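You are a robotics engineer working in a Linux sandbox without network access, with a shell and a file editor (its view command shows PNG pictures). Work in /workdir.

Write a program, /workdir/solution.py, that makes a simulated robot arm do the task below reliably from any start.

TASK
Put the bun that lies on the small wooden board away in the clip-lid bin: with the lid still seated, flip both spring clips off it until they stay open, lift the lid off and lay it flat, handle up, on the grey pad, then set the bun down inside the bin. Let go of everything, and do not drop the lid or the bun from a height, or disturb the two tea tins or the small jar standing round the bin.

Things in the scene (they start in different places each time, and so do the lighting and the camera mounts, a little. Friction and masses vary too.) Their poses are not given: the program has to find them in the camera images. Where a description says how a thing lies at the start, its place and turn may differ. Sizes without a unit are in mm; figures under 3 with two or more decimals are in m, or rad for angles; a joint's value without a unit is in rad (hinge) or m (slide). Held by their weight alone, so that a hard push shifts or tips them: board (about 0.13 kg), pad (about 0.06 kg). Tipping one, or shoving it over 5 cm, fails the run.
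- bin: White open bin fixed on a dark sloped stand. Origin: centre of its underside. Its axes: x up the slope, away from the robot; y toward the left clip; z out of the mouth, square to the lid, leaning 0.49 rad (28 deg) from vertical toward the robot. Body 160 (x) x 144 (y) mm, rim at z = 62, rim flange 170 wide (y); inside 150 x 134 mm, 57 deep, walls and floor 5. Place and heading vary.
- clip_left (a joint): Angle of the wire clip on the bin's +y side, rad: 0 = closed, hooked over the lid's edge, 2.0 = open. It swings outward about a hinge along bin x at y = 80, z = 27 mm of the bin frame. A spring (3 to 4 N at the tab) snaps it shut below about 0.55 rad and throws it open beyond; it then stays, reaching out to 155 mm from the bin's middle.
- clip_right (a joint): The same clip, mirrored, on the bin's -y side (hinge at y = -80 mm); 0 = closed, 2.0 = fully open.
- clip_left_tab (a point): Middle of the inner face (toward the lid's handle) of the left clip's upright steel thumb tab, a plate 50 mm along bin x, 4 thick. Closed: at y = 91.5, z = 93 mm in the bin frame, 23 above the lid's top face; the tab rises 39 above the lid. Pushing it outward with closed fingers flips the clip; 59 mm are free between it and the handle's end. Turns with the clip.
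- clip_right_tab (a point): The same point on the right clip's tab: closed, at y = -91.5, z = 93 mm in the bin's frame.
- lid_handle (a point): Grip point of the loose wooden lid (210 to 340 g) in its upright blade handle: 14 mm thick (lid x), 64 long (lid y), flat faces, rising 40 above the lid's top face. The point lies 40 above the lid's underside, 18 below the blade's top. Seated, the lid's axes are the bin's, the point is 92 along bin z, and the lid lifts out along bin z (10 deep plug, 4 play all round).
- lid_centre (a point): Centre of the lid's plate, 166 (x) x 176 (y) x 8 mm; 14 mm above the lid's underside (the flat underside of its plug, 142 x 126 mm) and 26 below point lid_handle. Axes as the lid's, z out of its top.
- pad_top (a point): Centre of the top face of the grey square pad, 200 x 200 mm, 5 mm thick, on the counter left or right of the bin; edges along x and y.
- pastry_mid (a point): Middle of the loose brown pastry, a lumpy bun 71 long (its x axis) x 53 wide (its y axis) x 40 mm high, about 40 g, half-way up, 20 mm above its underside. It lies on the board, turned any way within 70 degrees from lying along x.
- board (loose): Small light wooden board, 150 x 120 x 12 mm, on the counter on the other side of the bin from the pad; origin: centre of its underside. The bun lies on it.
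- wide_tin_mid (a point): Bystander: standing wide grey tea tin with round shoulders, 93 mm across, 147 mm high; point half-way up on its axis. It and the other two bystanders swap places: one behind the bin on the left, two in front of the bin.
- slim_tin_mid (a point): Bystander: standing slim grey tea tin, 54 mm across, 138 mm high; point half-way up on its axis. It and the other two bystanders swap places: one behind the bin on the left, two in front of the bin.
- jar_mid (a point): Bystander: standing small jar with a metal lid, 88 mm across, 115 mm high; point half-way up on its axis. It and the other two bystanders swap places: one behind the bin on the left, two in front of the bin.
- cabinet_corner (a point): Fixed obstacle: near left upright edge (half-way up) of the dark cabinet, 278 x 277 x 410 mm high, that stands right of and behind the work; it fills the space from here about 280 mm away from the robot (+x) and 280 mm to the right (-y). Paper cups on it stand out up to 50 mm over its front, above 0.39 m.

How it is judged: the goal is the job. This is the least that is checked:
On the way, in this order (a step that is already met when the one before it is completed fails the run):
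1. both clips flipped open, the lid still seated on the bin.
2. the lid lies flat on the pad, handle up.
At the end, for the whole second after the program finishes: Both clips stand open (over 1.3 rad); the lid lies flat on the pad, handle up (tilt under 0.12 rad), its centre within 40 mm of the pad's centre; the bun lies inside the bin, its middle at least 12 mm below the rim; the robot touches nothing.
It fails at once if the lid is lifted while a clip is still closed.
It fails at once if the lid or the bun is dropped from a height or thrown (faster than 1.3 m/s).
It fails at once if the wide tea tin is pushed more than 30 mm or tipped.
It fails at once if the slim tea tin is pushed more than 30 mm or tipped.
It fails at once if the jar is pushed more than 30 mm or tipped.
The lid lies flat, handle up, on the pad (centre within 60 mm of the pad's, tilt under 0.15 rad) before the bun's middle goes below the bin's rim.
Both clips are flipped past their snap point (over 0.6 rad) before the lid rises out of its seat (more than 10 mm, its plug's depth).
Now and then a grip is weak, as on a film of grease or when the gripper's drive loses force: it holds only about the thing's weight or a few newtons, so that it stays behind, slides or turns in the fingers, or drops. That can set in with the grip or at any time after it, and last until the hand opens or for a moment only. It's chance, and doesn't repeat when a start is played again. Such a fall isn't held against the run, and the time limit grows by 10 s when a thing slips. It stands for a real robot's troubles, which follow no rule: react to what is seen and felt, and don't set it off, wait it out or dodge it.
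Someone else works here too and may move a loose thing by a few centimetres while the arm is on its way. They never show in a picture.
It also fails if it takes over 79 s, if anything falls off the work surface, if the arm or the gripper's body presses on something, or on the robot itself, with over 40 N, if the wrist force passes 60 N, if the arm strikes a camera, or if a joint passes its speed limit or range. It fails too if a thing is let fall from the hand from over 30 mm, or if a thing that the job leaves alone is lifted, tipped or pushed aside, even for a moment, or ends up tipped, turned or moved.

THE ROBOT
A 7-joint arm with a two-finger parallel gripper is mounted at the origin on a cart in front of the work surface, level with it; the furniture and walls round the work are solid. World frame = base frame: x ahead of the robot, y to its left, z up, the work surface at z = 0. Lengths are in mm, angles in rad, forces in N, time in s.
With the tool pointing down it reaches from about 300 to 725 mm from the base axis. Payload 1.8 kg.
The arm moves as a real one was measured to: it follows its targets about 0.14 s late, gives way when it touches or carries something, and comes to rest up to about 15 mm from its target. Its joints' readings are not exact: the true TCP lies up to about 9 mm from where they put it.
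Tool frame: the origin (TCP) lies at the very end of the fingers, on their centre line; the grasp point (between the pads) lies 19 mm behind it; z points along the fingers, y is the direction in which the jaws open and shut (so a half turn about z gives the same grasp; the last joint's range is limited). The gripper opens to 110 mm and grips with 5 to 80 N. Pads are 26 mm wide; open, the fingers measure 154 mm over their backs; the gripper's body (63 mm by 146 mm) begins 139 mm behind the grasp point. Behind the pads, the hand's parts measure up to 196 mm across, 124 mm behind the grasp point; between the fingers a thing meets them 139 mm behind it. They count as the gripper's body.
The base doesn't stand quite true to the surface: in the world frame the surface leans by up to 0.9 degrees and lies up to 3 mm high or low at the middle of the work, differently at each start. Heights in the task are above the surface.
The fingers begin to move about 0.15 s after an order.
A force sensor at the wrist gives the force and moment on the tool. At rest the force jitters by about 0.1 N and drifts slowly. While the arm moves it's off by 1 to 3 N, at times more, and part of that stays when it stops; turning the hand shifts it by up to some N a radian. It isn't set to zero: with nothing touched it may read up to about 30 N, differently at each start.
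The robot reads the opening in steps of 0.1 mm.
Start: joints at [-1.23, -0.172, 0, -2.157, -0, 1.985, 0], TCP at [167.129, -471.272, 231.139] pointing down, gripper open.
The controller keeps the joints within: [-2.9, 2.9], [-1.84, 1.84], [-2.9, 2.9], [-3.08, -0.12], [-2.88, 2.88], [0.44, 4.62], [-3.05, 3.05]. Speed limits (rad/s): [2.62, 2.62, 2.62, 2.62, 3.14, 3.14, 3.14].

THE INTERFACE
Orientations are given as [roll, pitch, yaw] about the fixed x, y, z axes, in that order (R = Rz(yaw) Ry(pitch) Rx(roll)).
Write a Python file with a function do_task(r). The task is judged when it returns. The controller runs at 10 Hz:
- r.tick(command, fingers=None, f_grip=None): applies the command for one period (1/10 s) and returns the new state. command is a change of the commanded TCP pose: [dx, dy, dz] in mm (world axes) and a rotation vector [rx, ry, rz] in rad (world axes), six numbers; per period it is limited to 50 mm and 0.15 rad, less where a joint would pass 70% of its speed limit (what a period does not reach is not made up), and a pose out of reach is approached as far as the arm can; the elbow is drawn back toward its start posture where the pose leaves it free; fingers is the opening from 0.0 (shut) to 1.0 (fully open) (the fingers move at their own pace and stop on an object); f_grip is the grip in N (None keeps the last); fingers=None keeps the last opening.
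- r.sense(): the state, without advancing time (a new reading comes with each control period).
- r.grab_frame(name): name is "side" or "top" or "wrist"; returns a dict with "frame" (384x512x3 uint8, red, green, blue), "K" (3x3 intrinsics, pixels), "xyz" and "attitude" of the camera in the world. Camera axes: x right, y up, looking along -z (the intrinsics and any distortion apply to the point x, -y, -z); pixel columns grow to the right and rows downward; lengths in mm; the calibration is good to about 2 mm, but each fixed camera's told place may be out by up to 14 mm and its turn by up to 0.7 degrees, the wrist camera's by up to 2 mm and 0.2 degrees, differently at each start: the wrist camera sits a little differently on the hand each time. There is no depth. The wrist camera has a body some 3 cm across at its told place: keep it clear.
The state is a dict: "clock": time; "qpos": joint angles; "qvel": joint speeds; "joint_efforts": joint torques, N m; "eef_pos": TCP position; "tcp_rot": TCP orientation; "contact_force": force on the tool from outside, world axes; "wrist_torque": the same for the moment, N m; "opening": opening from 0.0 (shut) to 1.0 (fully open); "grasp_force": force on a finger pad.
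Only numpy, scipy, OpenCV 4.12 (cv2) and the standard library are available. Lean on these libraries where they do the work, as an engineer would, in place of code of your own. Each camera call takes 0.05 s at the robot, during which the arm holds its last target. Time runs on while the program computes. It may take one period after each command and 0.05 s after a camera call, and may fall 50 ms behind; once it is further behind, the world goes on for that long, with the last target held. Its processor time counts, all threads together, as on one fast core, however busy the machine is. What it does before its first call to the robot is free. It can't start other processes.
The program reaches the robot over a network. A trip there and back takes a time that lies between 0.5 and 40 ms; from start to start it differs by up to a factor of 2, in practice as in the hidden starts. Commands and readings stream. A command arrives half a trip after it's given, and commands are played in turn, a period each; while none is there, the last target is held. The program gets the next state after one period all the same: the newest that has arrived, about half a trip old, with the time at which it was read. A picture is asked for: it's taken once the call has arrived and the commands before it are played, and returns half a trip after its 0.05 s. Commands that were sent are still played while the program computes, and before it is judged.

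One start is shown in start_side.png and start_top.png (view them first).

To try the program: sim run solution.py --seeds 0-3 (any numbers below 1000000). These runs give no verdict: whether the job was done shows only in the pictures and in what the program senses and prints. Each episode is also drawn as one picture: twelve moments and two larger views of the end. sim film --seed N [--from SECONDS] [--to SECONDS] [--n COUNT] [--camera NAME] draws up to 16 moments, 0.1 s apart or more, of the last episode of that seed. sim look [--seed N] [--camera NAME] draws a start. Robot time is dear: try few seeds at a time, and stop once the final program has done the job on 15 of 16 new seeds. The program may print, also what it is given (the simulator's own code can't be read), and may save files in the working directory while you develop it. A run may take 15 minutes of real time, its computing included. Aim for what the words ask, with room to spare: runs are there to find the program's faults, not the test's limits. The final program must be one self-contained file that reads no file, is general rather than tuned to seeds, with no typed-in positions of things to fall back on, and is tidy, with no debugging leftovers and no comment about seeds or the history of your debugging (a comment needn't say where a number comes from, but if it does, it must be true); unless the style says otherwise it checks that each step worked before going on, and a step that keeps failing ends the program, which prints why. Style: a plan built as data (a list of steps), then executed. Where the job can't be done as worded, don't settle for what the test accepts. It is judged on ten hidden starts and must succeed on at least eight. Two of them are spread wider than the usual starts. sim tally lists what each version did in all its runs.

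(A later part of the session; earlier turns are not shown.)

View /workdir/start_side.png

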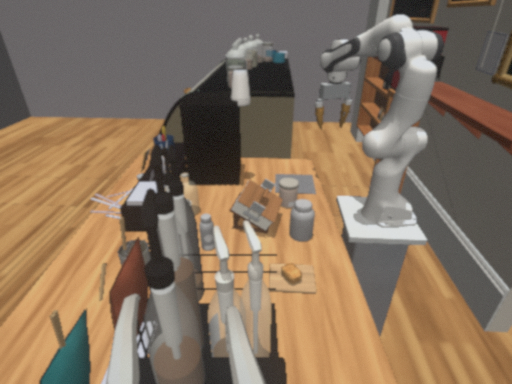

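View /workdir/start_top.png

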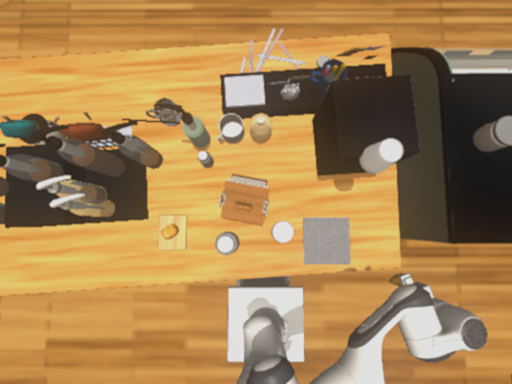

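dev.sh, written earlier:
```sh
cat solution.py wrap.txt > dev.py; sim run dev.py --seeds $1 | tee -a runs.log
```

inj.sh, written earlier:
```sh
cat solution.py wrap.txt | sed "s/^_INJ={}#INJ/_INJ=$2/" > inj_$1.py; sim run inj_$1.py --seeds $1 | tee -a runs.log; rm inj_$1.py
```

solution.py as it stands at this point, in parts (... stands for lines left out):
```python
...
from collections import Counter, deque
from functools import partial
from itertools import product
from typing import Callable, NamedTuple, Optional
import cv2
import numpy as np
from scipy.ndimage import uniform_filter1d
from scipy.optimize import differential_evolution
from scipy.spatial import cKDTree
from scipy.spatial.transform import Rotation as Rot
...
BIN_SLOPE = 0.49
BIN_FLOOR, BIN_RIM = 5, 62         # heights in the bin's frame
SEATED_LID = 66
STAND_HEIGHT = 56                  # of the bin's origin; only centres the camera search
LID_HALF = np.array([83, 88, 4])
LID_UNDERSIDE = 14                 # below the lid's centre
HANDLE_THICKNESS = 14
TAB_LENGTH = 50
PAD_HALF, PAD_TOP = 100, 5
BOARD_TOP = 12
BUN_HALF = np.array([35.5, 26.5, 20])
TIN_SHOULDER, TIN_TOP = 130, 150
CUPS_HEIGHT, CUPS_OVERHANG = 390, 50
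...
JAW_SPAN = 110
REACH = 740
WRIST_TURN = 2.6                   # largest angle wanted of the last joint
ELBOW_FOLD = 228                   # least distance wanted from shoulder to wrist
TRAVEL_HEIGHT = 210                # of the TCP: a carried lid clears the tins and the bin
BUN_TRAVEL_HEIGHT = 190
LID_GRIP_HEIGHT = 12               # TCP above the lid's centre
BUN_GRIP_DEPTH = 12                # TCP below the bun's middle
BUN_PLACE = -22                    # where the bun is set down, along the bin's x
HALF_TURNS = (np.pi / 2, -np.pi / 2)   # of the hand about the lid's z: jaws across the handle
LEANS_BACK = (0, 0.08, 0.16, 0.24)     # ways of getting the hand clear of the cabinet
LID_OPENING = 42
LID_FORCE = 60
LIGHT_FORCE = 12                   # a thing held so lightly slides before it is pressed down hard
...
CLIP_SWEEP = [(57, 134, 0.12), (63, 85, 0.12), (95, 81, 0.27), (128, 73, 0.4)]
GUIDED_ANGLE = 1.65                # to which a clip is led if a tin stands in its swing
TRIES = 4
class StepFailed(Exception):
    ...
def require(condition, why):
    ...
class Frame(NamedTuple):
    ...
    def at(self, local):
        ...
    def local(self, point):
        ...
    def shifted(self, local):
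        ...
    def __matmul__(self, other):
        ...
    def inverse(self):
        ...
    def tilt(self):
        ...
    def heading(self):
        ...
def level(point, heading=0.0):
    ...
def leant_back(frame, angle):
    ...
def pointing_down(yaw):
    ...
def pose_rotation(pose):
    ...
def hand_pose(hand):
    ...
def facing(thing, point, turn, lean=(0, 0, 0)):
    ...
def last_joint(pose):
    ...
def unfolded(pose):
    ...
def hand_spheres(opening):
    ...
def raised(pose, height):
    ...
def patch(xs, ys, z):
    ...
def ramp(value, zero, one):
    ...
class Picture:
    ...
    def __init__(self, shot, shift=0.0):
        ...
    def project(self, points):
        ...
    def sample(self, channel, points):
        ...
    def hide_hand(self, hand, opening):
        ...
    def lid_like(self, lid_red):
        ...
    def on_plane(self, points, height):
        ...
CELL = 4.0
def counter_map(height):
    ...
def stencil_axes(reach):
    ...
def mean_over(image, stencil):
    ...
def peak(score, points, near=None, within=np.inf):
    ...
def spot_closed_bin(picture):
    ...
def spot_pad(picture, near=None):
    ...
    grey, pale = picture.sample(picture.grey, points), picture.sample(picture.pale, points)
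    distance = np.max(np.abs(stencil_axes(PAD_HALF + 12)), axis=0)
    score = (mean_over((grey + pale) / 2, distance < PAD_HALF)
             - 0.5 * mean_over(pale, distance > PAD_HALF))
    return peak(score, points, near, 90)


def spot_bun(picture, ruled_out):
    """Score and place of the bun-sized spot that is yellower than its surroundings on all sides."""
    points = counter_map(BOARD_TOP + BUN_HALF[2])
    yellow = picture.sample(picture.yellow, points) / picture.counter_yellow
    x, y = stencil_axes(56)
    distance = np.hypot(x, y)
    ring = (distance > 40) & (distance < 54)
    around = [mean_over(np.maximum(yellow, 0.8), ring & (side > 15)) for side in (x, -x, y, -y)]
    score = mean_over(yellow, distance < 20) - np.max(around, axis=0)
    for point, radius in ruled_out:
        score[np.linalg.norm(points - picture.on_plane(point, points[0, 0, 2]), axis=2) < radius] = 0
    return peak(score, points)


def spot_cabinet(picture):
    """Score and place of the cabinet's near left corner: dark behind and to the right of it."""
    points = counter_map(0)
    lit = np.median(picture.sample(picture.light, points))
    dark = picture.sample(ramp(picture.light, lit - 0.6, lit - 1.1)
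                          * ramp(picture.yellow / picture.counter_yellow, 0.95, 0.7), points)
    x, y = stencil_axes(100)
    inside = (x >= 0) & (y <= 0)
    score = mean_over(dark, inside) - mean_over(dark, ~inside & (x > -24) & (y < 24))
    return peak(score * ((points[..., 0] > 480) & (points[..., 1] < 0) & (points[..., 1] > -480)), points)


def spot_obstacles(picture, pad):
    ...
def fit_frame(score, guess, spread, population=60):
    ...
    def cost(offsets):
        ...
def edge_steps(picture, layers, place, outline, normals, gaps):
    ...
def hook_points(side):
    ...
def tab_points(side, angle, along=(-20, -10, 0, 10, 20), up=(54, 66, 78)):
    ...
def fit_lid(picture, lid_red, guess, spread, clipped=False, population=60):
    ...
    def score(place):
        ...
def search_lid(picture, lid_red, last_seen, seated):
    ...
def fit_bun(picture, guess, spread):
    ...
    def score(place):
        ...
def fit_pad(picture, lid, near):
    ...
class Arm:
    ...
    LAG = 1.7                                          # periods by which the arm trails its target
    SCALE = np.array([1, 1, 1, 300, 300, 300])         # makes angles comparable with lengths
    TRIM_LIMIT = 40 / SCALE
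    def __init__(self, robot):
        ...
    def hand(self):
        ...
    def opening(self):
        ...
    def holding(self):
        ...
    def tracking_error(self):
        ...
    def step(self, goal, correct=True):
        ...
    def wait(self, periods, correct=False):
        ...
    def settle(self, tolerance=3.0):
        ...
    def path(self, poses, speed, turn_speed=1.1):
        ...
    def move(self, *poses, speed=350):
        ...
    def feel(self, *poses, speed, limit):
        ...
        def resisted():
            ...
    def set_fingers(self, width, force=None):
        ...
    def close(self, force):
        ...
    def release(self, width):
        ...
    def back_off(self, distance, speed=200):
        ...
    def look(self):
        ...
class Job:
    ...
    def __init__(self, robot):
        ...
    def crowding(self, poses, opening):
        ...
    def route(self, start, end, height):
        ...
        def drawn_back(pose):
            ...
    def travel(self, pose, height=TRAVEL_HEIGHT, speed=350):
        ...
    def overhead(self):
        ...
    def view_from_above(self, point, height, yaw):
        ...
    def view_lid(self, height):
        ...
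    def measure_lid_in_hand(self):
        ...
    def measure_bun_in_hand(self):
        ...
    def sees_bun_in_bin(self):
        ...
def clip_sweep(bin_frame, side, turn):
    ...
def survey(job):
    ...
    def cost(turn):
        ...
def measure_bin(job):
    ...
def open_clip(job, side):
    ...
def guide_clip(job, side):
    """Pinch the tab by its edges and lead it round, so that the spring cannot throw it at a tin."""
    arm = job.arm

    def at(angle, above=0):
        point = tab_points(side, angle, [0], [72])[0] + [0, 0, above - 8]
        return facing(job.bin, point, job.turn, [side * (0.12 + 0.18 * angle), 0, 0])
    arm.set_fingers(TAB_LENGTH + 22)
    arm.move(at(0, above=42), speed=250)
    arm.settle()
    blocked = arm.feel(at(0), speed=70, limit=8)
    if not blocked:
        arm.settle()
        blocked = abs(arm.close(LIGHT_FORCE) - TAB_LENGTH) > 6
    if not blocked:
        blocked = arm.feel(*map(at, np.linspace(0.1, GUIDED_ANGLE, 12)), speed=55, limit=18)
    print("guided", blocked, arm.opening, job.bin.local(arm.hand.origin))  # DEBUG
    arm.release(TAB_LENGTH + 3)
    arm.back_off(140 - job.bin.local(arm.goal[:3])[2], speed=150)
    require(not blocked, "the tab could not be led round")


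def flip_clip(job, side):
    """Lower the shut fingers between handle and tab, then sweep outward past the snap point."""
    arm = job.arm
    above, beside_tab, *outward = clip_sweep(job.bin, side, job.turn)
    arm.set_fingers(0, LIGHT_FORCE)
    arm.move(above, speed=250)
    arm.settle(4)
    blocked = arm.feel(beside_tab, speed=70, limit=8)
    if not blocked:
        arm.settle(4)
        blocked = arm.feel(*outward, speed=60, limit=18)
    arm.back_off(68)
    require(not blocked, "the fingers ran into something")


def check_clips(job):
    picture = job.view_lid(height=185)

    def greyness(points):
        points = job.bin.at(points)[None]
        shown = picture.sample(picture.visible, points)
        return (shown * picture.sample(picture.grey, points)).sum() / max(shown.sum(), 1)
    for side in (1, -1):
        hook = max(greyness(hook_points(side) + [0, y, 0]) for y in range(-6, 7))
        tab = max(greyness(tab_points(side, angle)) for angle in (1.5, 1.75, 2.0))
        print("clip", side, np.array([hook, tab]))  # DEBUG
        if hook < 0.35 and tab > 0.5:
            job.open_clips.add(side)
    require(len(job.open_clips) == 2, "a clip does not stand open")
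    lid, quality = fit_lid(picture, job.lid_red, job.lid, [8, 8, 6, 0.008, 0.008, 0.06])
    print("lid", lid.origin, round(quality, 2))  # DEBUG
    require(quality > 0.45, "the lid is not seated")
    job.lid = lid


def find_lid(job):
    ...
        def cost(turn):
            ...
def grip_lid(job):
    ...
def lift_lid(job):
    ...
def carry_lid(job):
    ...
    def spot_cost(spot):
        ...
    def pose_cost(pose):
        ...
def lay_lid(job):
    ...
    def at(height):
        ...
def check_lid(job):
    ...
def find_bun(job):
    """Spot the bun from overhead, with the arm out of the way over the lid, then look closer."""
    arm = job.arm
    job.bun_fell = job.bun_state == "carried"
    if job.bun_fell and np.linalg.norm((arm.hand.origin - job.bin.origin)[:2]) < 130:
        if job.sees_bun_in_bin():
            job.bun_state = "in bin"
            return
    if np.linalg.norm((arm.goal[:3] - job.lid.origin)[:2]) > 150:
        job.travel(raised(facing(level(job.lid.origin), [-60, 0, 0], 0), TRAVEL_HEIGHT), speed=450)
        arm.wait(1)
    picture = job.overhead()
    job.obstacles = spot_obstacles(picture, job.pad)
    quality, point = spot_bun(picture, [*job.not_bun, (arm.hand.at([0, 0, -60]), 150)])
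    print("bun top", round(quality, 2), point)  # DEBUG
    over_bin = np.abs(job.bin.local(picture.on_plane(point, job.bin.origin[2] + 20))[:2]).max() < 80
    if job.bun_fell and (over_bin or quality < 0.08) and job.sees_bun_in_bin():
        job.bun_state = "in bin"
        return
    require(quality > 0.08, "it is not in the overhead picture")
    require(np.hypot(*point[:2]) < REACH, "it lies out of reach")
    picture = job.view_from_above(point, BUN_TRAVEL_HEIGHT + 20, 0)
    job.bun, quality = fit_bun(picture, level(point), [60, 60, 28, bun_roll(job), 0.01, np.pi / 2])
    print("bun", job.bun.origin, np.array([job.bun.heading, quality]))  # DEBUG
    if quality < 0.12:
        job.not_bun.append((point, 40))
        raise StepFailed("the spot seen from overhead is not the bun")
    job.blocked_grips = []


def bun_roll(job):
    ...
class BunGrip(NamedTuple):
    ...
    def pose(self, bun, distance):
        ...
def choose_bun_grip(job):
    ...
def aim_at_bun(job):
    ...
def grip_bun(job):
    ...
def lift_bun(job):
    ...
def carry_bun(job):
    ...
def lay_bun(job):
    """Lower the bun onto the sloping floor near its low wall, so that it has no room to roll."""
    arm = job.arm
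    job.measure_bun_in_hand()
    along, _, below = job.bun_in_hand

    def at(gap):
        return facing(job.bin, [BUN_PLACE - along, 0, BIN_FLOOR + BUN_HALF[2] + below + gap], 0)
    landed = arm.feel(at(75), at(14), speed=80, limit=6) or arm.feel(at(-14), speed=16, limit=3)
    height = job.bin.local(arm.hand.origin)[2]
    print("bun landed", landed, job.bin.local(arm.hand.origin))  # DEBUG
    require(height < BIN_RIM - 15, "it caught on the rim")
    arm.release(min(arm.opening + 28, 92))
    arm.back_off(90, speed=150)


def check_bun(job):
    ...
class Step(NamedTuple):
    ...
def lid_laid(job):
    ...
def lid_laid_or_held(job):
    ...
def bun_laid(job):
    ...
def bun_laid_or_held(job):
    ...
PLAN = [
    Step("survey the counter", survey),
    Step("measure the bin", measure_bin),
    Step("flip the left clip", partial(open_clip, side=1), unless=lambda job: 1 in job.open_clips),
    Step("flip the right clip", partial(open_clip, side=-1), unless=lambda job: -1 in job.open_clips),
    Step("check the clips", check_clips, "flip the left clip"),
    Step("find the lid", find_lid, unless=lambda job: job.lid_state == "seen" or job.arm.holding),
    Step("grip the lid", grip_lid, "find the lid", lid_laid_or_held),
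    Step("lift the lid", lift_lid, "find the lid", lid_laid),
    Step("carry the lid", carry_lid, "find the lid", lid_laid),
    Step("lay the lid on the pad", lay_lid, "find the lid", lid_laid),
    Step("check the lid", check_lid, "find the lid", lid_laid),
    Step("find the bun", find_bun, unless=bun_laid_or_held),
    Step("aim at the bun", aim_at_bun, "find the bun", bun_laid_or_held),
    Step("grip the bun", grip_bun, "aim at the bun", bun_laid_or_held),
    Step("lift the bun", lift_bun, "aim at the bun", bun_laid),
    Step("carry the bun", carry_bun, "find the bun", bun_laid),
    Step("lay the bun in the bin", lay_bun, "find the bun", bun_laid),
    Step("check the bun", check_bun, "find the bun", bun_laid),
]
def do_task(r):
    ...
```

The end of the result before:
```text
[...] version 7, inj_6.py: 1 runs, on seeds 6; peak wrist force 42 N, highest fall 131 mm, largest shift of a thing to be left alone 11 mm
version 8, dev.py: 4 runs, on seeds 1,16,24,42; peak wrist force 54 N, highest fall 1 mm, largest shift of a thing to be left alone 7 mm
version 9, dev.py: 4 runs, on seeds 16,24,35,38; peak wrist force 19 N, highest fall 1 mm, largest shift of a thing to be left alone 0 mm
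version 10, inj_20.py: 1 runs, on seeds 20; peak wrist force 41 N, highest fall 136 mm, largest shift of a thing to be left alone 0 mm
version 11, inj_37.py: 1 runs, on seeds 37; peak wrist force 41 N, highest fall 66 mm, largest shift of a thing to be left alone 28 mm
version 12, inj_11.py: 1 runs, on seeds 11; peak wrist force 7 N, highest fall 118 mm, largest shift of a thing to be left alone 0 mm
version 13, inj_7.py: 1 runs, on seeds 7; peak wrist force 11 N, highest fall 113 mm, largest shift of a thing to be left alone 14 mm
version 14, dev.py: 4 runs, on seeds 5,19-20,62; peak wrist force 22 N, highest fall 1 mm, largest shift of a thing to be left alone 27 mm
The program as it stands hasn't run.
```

```bash
cd /workdir && tail -5 solution.py; python3 - <<'E'
s=open('solution.py').read()
def rep(a,b):
    global s
    assert s.count(a)==1,(a,s.count(a))
    s=s.replace(a,b)
rep("for y in range(-6, 7))","for y in range(-6, 7))")
rep("if hook < 0.35 and tab > 0.5:","if hook < 0.5 and tab > 0.5:")
rep('''def spot_bun(picture, ruled_out):
    """Score and place of the bun-sized spot that is yellower than its surroundings on all sides."""
''','''def spot_bun(picture, ruled_out):
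    """Score and place of the bun-sized spot that is yellower than its surroundings on all sides."""
''')
rep('''    quality, point = spot_bun(picture, [*job.not_bun, (arm.hand.at([0, 0, -60]), 150)])
''','''    hand_or_pad = (arm.hand.at([0, 0, -60]), 150) if job.bun_fell else (job.pad, 330)
    quality, point = spot_bun(picture, [*job.not_bun, hand_or_pad])
''')
rep("    if quality < 0.12:\n        job.not_bun","    if quality < (0.12 if job.bun_fell else 0.23):\n        job.not_bun")
rep('''    landed = arm.feel(at(75), at(14), speed=80, limit=6) or arm.feel(at(-14), speed=16, limit=3)
    height = job.bin.local(arm.hand.origin)[2]
    print("bun landed", landed, job.bin.local(arm.hand.origin))  # DEBUG
    require(height < BIN_RIM - 15, "it caught on the rim")
''','''    if not arm.feel(at(75), at(14), speed=80, limit=6):
        arm.feel(at(-14), speed=16, limit=3)
    print("bun landed", job.bin.local(arm.hand.origin))  # DEBUG
    require(job.bin.local(arm.hand.origin)[2] < BIN_RIM - 15, "it caught on the rim")
''')
rep('''    arm = job.arm
    job.measure_bun_in_hand()
    along, _, below''','''    arm = job.arm
    arm.settle(5)
    job.measure_bun_in_hand()
    along, _, below''')
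rep('''    arm = job.arm
    job.measure_lid_in_hand()

    def at(height):''','''    arm = job.arm
    arm.settle(5)
    job.measure_lid_in_hand()

    def at(height):''')
open('solution.py','w').write(s)
E
grep -h "survey\|bun top" runs.log | tail -40 | cut -c1-220
```

```text
            if failures[step.name] == TRIES:
                print(f"Giving up: '{step.name}' failed {TRIES} times.")
                return
            index = names.index(step.back_to or step.name)
    print("Done: the clips are open, the lid is on the pad and the bun is in the bin.")
    [78.6 find the bun] bun top 0.34 [508.  -4.  32.]
    [0.0 survey the counter] survey [588.   100.   114.23] -0.07 [ 456. -252.    5.] -1.57
    [37.3 find the bun] bun top 0.51 [432. 420.  32.]
    [47.1 find the bun] bun top 0.51 [508. 608.  32.]
    [0.0 survey the counter] survey [632.   -36.   114.23] 0.35 [480. 244.   5.] [ 624. -208.    0.] -1.57 [23393, 2919]
    [27.3 find the bun] bun top 0.51 [ 504. -416.   32.]
    [0.0 survey the counter] survey [632.    -8.   114.23] -0.14 [ 488. -356.    5.] [ 628. -240.    0.] 1.57 [2928, 3278]
    [43.6 find the bun] bun top 0.57 [440. 344.  32.]
    [0.0 survey the counter] survey [496.   -64.   114.23] 0.0 [ 356. -344.    5.] [ 624. -208.    0.] -1.57 [2695, 2645]
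    [27.9 find the bun] bun top 0.56 [392. 256.  32.]
    [0.0 survey the counter] survey [508.   -24.   114.23] 0.14 [324. 320.   5.] [ 640. -244.    0.] -1.57 [3397, 2897]
    [36.0 find the bun] bun top 0.54 [ 356. -320.   32.]
    [0.0 survey the counter] survey [632.    -8.   114.23] -0.14 [ 488. -356.    5.] [ 628. -240.    0.] 1.57 [0, 350]
    [28.2 find the bun] bun top 0.57 [440. 344.  32.]
    [0.0 survey the counter] survey [496.   -64.   114.23] 0.0 [ 356. -344.    5.] [ 624. -208.    0.] -1.57 [0, -50]
    [27.7 find the bun] bun top 0.56 [392. 256.  32.]
    [0.0 survey the counter] survey [612.    64.   114.23] 0.35 [484. 436.   5.] [ 644. -232.    0.] -1.57 [3892, 0]
    [28.2 find the bun] bun top 0.49 [ 480. -216.   32.]
    [0.0 survey the counter] survey [596.    84.   114.23] 0.07 [448. 444.   5.] [ 652. -220.    0.] 1.57 [-50, 0]
    [28.8 find the bun] bun top 0.51 [ 396. -204.   32.]
    [0.0 survey the counter] survey [608.    52.   114.23] 0.0 [480. 384.   5.] [ 640. -244.    0.] 1.57 [-50, 3]
    [36.7 find the bun] bun top 0.0 [ 220. -620.   32.]
    [36.7 find the bun] bun top 0.12 [ 312. -608.   32.]
    [0.0 survey the counter] survey [612.    80.   114.23] 0.14 [432. 384.   5.] [ 648. -228.    0.] 1.57 [-50, 0]
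    [37.6 find the bun] bun top 0.54 [ 464. -276.   32.]
    [50.0 find the bun] bun top 0.19 [ 332. -592.   32.]
    [0.0 survey the counter] survey [612.   -28.   114.23] -0.21 [456. 328.   5.] [ 620. -232.    0.] 1.57 [-50, 969]
    [27.1 find the bun] bun top 0.52 [ 496. -332.   32.]
    [36.9 find the bun] bun top 0.45 [ 492. -292.   32.]
    [0.0 survey the counter] survey [588.   124.   114.23] -0.21 [ 424. -260.    5.] [ 644. -228.    0.] 1.57 [0, 20898]
    [36.4 find the bun] bun top 0.51 [424. 440.  32.]
    [46.1 find the bun] bun top 0.36 [584. 272.  32.]
    [0.0 survey the counter] survey [552.   104.   114.23] -0.21 [364. 432.   5.] [ 632. -228.    0.] 1.57 [-50, 15838]
    [31.4 find the bun] bun top 0.55 [ 396. -240.   32.]
    [0.0 survey the counter] survey [624.    52.   114.23] -0.35 [ 480. -324.    5.] [ 648. -208.    0.] 1.57 [0, 24730]
    [30.5 find the bun] bun top 0.36 [484. 352.  32.]
    [0.0 survey the counter] survey [508.    84.   114.23] -0.21 [376. 372.   5.] [ 624. -232.    0.] 1.57 [-50, 10963]
    [28.6 find the bun] bun top 0.47 [ 328. -276.   32.]
    [0.0 survey the counter] survey [608.    52.   114.23] 0.0 [480. 384.   5.] [ 640. -244.    0.] 1.57 [-50, 3]
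    [28.4 find the bun] bun top 0.27 [ 444. -296.   32.]
```

```bash
cd /workdir && sed -i 's/(job.pad, 330)/(job.pad, 450)/' solution.py && (sh dev.sh 128 > o1.txt & sh inj.sh 101 "{'carry_bun':[5]}" > o2.txt & sh inj.sh 102 "{'lay_bun':[3]}" > o3.txt & wait); cat o1.txt o2.txt o3.txt | cut -c1-260
```

```text
seed 128: ran (48.78 s, 0.8 s of it while the program computed)
  peaks (forces smoothed over 0.04 s; joint_speed as a share of its limit): {'wrist_N': 10.82, 'joint_speed': 0.46}
  printed:
    REC 7241675998
    [0.0 survey the counter] survey [516.   -24.   114.23] -0.07 [352. 308.   5.] [ 644. -228.    0.] 1.57 [-50, 0]
    [0.0 measure the bin] bin [513.37 -22.58 116.68] [ 0.01 -0.48 -0.09] [ 0.98  0.06 -0.02]
    hemmed 0.0 hemmed 0.0 [3.7 flip the left clip] [9.2 flip the right clip] [14.9 check the clips] clip 1 [0. 1.]
    clip -1 [0.   0.97]
    lid [513.47 -22.41 116.03] 0.92
    [15.9 grip the lid] lid width [11.78 11.35 59.99]
    [19.1 lift the lid] in hand [-1.43  2.34 13.96] [-3.14 -0.02  1.57] 0.58
    [20.3 carry the lid] pad [348. 308.   5.] 0.95
    over pad [348.   308.   210.    -0.    -0.     1.57]
    [22.9 lay the lid on the pad] in hand [-1.71  2.59 14.52] [-3.09 -0.03  1.57] 0.6
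    landed [348.46 307.68  25.65] [348. 308.  19.]
    [27.6 check the lid] lid [347.25 308.37  21.92] [ 0.02 -0.01  0.94]
    pad [360.   312.     7.92] [348. 308.   5.] 0.14
    [28.8 find the bun] bun top 0.4 [ 348. -336.   32.]
    bun [ 354.08 -334.81   32.9 ] [-1.23  0.33]
    [31.5 aim at the bun] grip [ 0.    0.    0.    0.   84.   36.76]
    bun [ 351.22 -336.83   38.04] [-1.23  0.41]
    [34.6 grip the bun] bun width [48.96 11.96] [ 351.76 -337.11   25.9 ]
    [36.6 lift the bun] bun in hand [ -0.36   0.79 -10.93] 0.25
    [37.6 carry the bun] [39.9 lay the bun in the bin] bun in hand [-7.39  1.8  -0.4 ] 0.17
    bun landed [-14.61  -0.62  14.14]
    [46.0 check the bun] area 3064 [-35.83  -3.42  25.  ]
    Done: the clips are open, the lid is on the pad and the bun is in the bin.
    Fmax 11.0 at 44.3 max|q7| 2.3512252178197492
seed 128 drawn, picture: /workdir/pics/film_31_128.png
1 run
seed 101: ran (59.42 s, 0.53 s of it while the program computed)
  peaks (forces smoothed over 0.04 s; joint_speed as a share of its limit): {'wrist_N': 9.74, 'joint_speed': 0.5}
  printed:
    REC 7241772802
    [0.0 survey the counter] survey [596.   -12.   114.23] 0.07 [ 432. -324.    5.] [ 640. -232.    0.] -1.57 [3, -50]
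    [0.0 measure the bin] bin [594.31  -8.4  115.18] [-0.01 -0.5   0.08] [ 1.06  0.1  -0.01]
    hemmed 0.0 hemmed 0.0 [2.7 flip the left clip] [8.1 flip the right clip] [13.8 check the clips] clip 1 [0.   0.99]
    clip -1 [0.   0.93]
    lid [594.56  -8.31 115.34] 0.96
    [14.9 grip the lid] lid width [11.89 10.82 59.97]
    [18.1 lift the lid] in hand [ 4.21 -0.09 14.15] [ 3.12 -0.02 -1.57] 0.68
    [19.3 carry the lid] pad [ 432. -324.    5.] 0.96
    over pad [ 432.   -324.    210.      0.      0.     -1.57]
    [21.9 lay the lid on the pad] in hand [ 3.93 -0.35 13.19] [ 3.14 -0.03 -1.57] 0.69
    landed [ 432.61 -324.18   18.95] [ 432. -324.   19.]
    [26.5 check the lid] lid [ 433.25 -324.51   17.93] [0.02 0.   0.97]
    pad [ 438.   -326.      3.93] [ 432. -324.    5.] 0.14
    [27.7 find the bun] bun top 0.43 [452. 328.  32.]
    bun [448.38 330.43  31.54] [0.64 0.57]
    [30.4 aim at the bun] grip [ 0.    0.    0.    0.   84.   19.18]
    bun [448.57 330.56  32.67] [0.64 0.57]
    [32.9 grip the bun] bun width [48.96 11.98] [449.53 330.25  20.56]
    [35.0 lift the bun] bun in hand [ -0.58  -0.73 -12.33] 0.33
    [36.0 carry the bun] INJECT carry_bun [450.27 329.7   73.77]
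    37.2 s: could not carry the bun: it slipped out of the fingers
    [37.2 find the bun] bun top 0.35 [292. 432.  32.]
    bun [289.7  449.8   20.11] [-1.12  0.26]
    [42.0 aim at the bun] grip [ 0.    0.    0.    0.   84.   33.52]
    bun [288.81 448.79  21.02] [-1.1   0.26]
    [45.0 grip the bun] bun width [48.96 12.  ] [290.19 449.13   8.73]
    [47.1 lift the bun] bun in hand [  0.35  -0.02 -11.67] 0.16
    [48.1 carry the bun] [51.0 lay the bun in the bin] bun in hand [ -1.57   0.88 -10.19] 0.33
    bun landed [-18.96   0.01  17.17]
    [56.6 check the bun] area 3512 [-34.99  -0.28  25.  ]
    Done: the clips are open, the lid is on the pad and the bun is in the bin.
    Fmax 13.0 at 25.1 max|q7| 2.5019249528951373
seed 101 drawn, picture: /workdir/pics/film_32_101.png
1 run
seed 102: ran (43.22 s, 0.7 s of it while the program computed)
  peaks (forces smoothed over 0.04 s; joint_speed as a share of its limit): {'wrist_N': 4.82, 'joint_speed': 0.68}; upsets: ['pad was moved 26 mm at 22.2 s']
  printed:
    REC 7241764947
    [0.0 survey the counter] survey [520.    96.   114.23] -0.14 [ 384. -220.    5.] [ 652. -224.    0.] 1.57 [0, 6835]
    [0.0 measure the bin] bin [508.09  93.11 112.27] [ 0.01 -0.49 -0.17] [1.07 0.08 0.01]
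    hemmed 0.0 hemmed 0.0 [3.5 flip the left clip] [9.0 flip the right clip] [14.7 check the clips] clip 1 [0.   0.99]
    clip -1 [0. 1.]
    lid [507.88  93.46 112.58] 1.04
    [15.8 grip the lid] lid width [11.89 11.68 59.99]
    [19.1 lift the lid] in hand [-1.34  0.29 12.96] [-3.14  0.    1.57] 0.64
    [20.3 carry the lid] pad [ 372. -224.    5.] 0.97
    over pad [ 372.   -224.    210.     -0.     -0.      1.57]
    [22.8 lay the lid on the pad] in hand [-0.22  0.15 11.06] [-3.14  0.02  1.57] 0.63
    landed [ 374.66 -225.55   17.68] [ 372. -224.   19.]
    [27.9 check the lid] lid [ 376.48 -228.14   14.63] [0.02 0.   0.97]
    pad [ 352.   -222.      0.63] [ 372. -224.    5.] 0.2
    [29.1 find the bun] bun top 0.41 [396. 412.  32.]
    bun [390.12 407.39  35.93] [0.12 0.58]
    [32.0 aim at the bun] grip [ 0.    0.    0.    0.   84.    3.69]
    bun [390.84 407.97  38.44] [0.13 0.58]
    [34.1 grip the bun] bun width [48.96 11.98] [390.68 408.38  25.4 ]
    [36.2 lift the bun] bun in hand [ -0.19   0.37 -10.49] 0.31
    [37.2 carry the bun] [39.4 lay the bun in the bin] INJECT lay_bun [458.9  101.01 146.11]
    bun in hand [-0.12 17.85 -8.35] 0.18
    40.4 s: could not lay the bun in the bin: it slipped out of the fingers
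    [40.4 find the bun] area 3096 [-48.62 -32.86  25.  ]
    Done: the clips are open, the lid is on the pad and the bun is in the bin.
    Fmax 7.0 at 18.9 max|q7| 2.1398689227954844
seed 102 drawn, picture: /workdir/pics/film_30_102.png
1 run
```

View /workdir/pics/film_31_128.png

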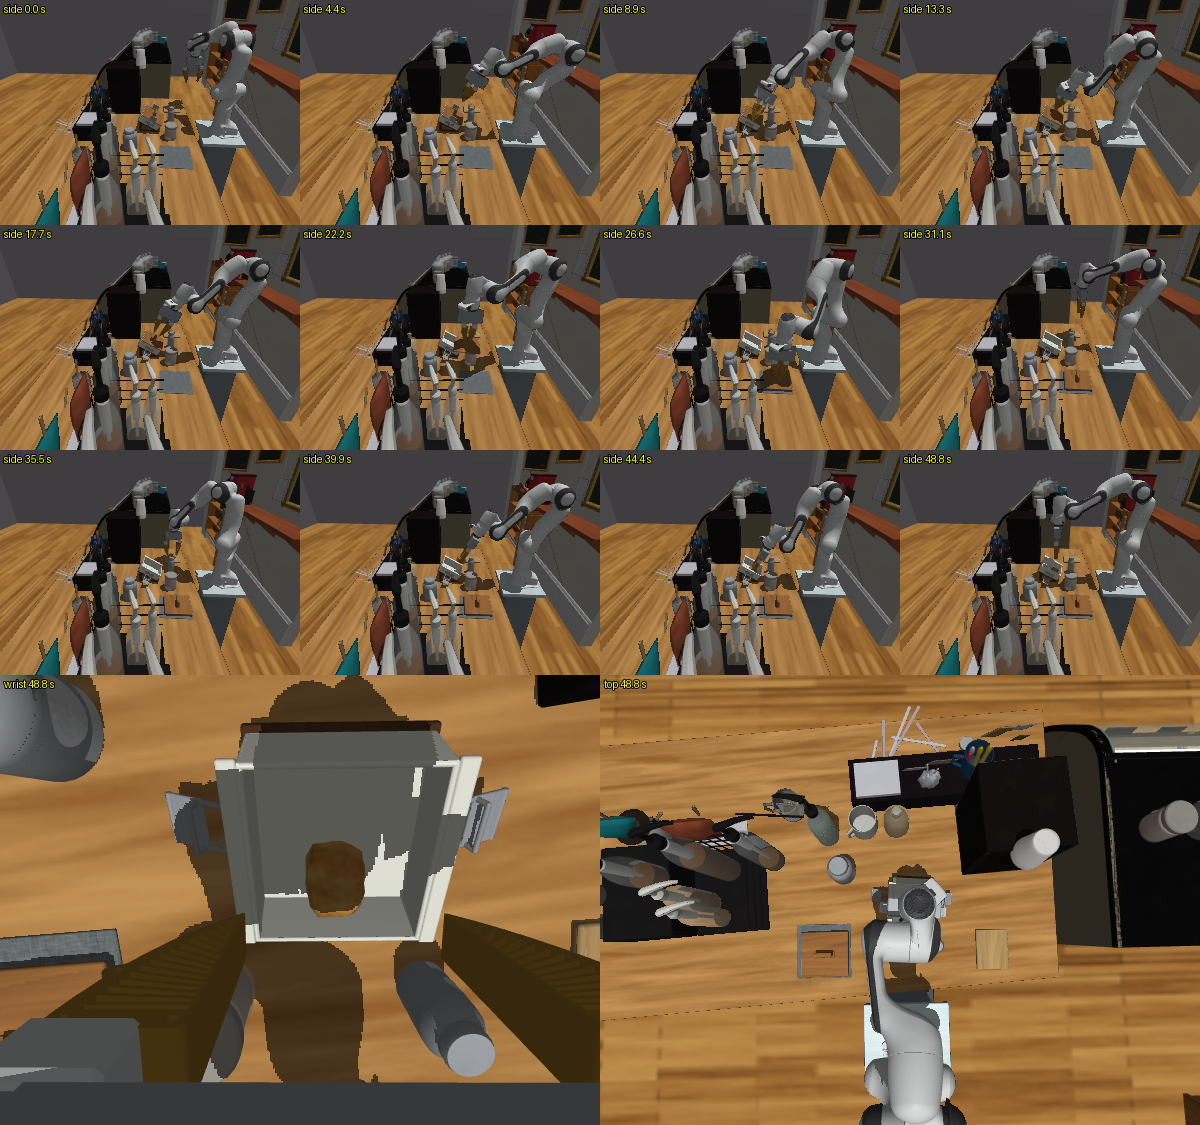

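```bash
cd /workdir && cp solution.py debug_solution.py && sed -i 's/cat solution.py/cat debug_solution.py/' dev.sh inj.sh && sed '/# DEBUG$/d' debug_solution.py > solution.py && python3 -m pyflakes solution.py 2>&1 | head; python3 - <<'E'
import ast,re,collections
src=open('solution.py').read()
t=ast.parse(src)
names=collections.Counter(re.findall(r'[A-Za-z_]\w*',src))
print('once:',[n for n,c in names.items() if c==1 and re.search(r'(def|class) %s\b|^\s*%s\s*[,=]|self\.%s\s*=|, %s =|import.*\b%s\b'%((n,)*5),src,re.M)])
# unused locals
for f in ast.walk(t):
    if isinstance(f,ast.FunctionDef):
        st={n.id for n in ast.walk(f) if isinstance(n,ast.Name) and isinstance(n.ctx,ast.Store)}|{a.arg for a in f.args.args}
        ld={n.id for n in ast.walk(f) if isinstance(n,ast.Name) and isinstance(n.ctx,ast.Load)}
        if st-ld-{'_','self'}: print(f.name,st-ld)
for i,l in enumerate(src.splitlines(),1):
    if len(l)>104: print(i,len(l))
print(len(src.splitlines()))
E
grep -n "print\|seed\|DEBUG" solution.py
```

```text
once: ['numpy', 'Rotation', '__matmul__', 'mutation', 'tol', 'do_task']
301 106
1082
1077:            print(f"{job.arm.state['clock']:.1f} s: could not {step.name}: {why}")
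1079:                print(f"Giving up: '{step.name}' failed {TRIES} times.")
1082:    print("Done: the clips are open, the lid is on the pad and the bun is in the bin.")
```

```bash
cd /workdir && python3 - <<'E'
for fn in ('solution.py','debug_solution.py'):
    s=open(fn).read()
    a="    return peak(score * ((points[..., 0] > 480) & (points[..., 1] < 0) & (points[..., 1] > -480)), points)\n"
    b="    behind_on_the_right = (points[..., 0] > 480) & (points[..., 1] < 0) & (points[..., 1] > -480)\n    return peak(score * behind_on_the_right, points)\n"
    assert s.count(a)==1
    open(fn,'w').write(s.replace(a,b))
E
sim run solution.py --seeds 200-203
```

```text
seed 200: ran (47.81 s, 0.58 s of it while the program computed)
  peaks (forces smoothed over 0.04 s; joint_speed as a share of its limit): {'wrist_N': 8.55, 'joint_speed': 0.49}
  printed:
    Done: the clips are open, the lid is on the pad and the bun is in the bin.
seed 201: ran (47.1 s, 0.66 s of it while the program computed)
  peaks (forces smoothed over 0.04 s; joint_speed as a share of its limit): {'wrist_N': 6.62, 'joint_speed': 0.49}
  printed:
    Done: the clips are open, the lid is on the pad and the bun is in the bin.
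seed 202: ran (46.4 s, 0.54 s of it while the program computed)
  peaks (forces smoothed over 0.04 s; joint_speed as a share of its limit): {'wrist_N': 6.63, 'joint_speed': 0.49}
  printed:
    Done: the clips are open, the lid is on the pad and the bun is in the bin.
seed 203: ran (47.39 s, 0.42 s of it while the program computed)
  peaks (forces smoothed over 0.04 s; joint_speed as a share of its limit): {'wrist_N': 7.89, 'joint_speed': 0.48}; upsets: ['pad was moved 23 mm at 23.8 s']
  printed:
    Done: the clips are open, the lid is on the pad and the bun is in the bin.
seed 200 drawn, picture: /workdir/pics/film_36_200.png
seed 201 drawn, picture: /workdir/pics/film_36_201.png
seed 202 drawn, picture: /workdir/pics/film_36_202.png
seed 203 drawn, picture: /workdir/pics/film_36_203.png
4 run
```

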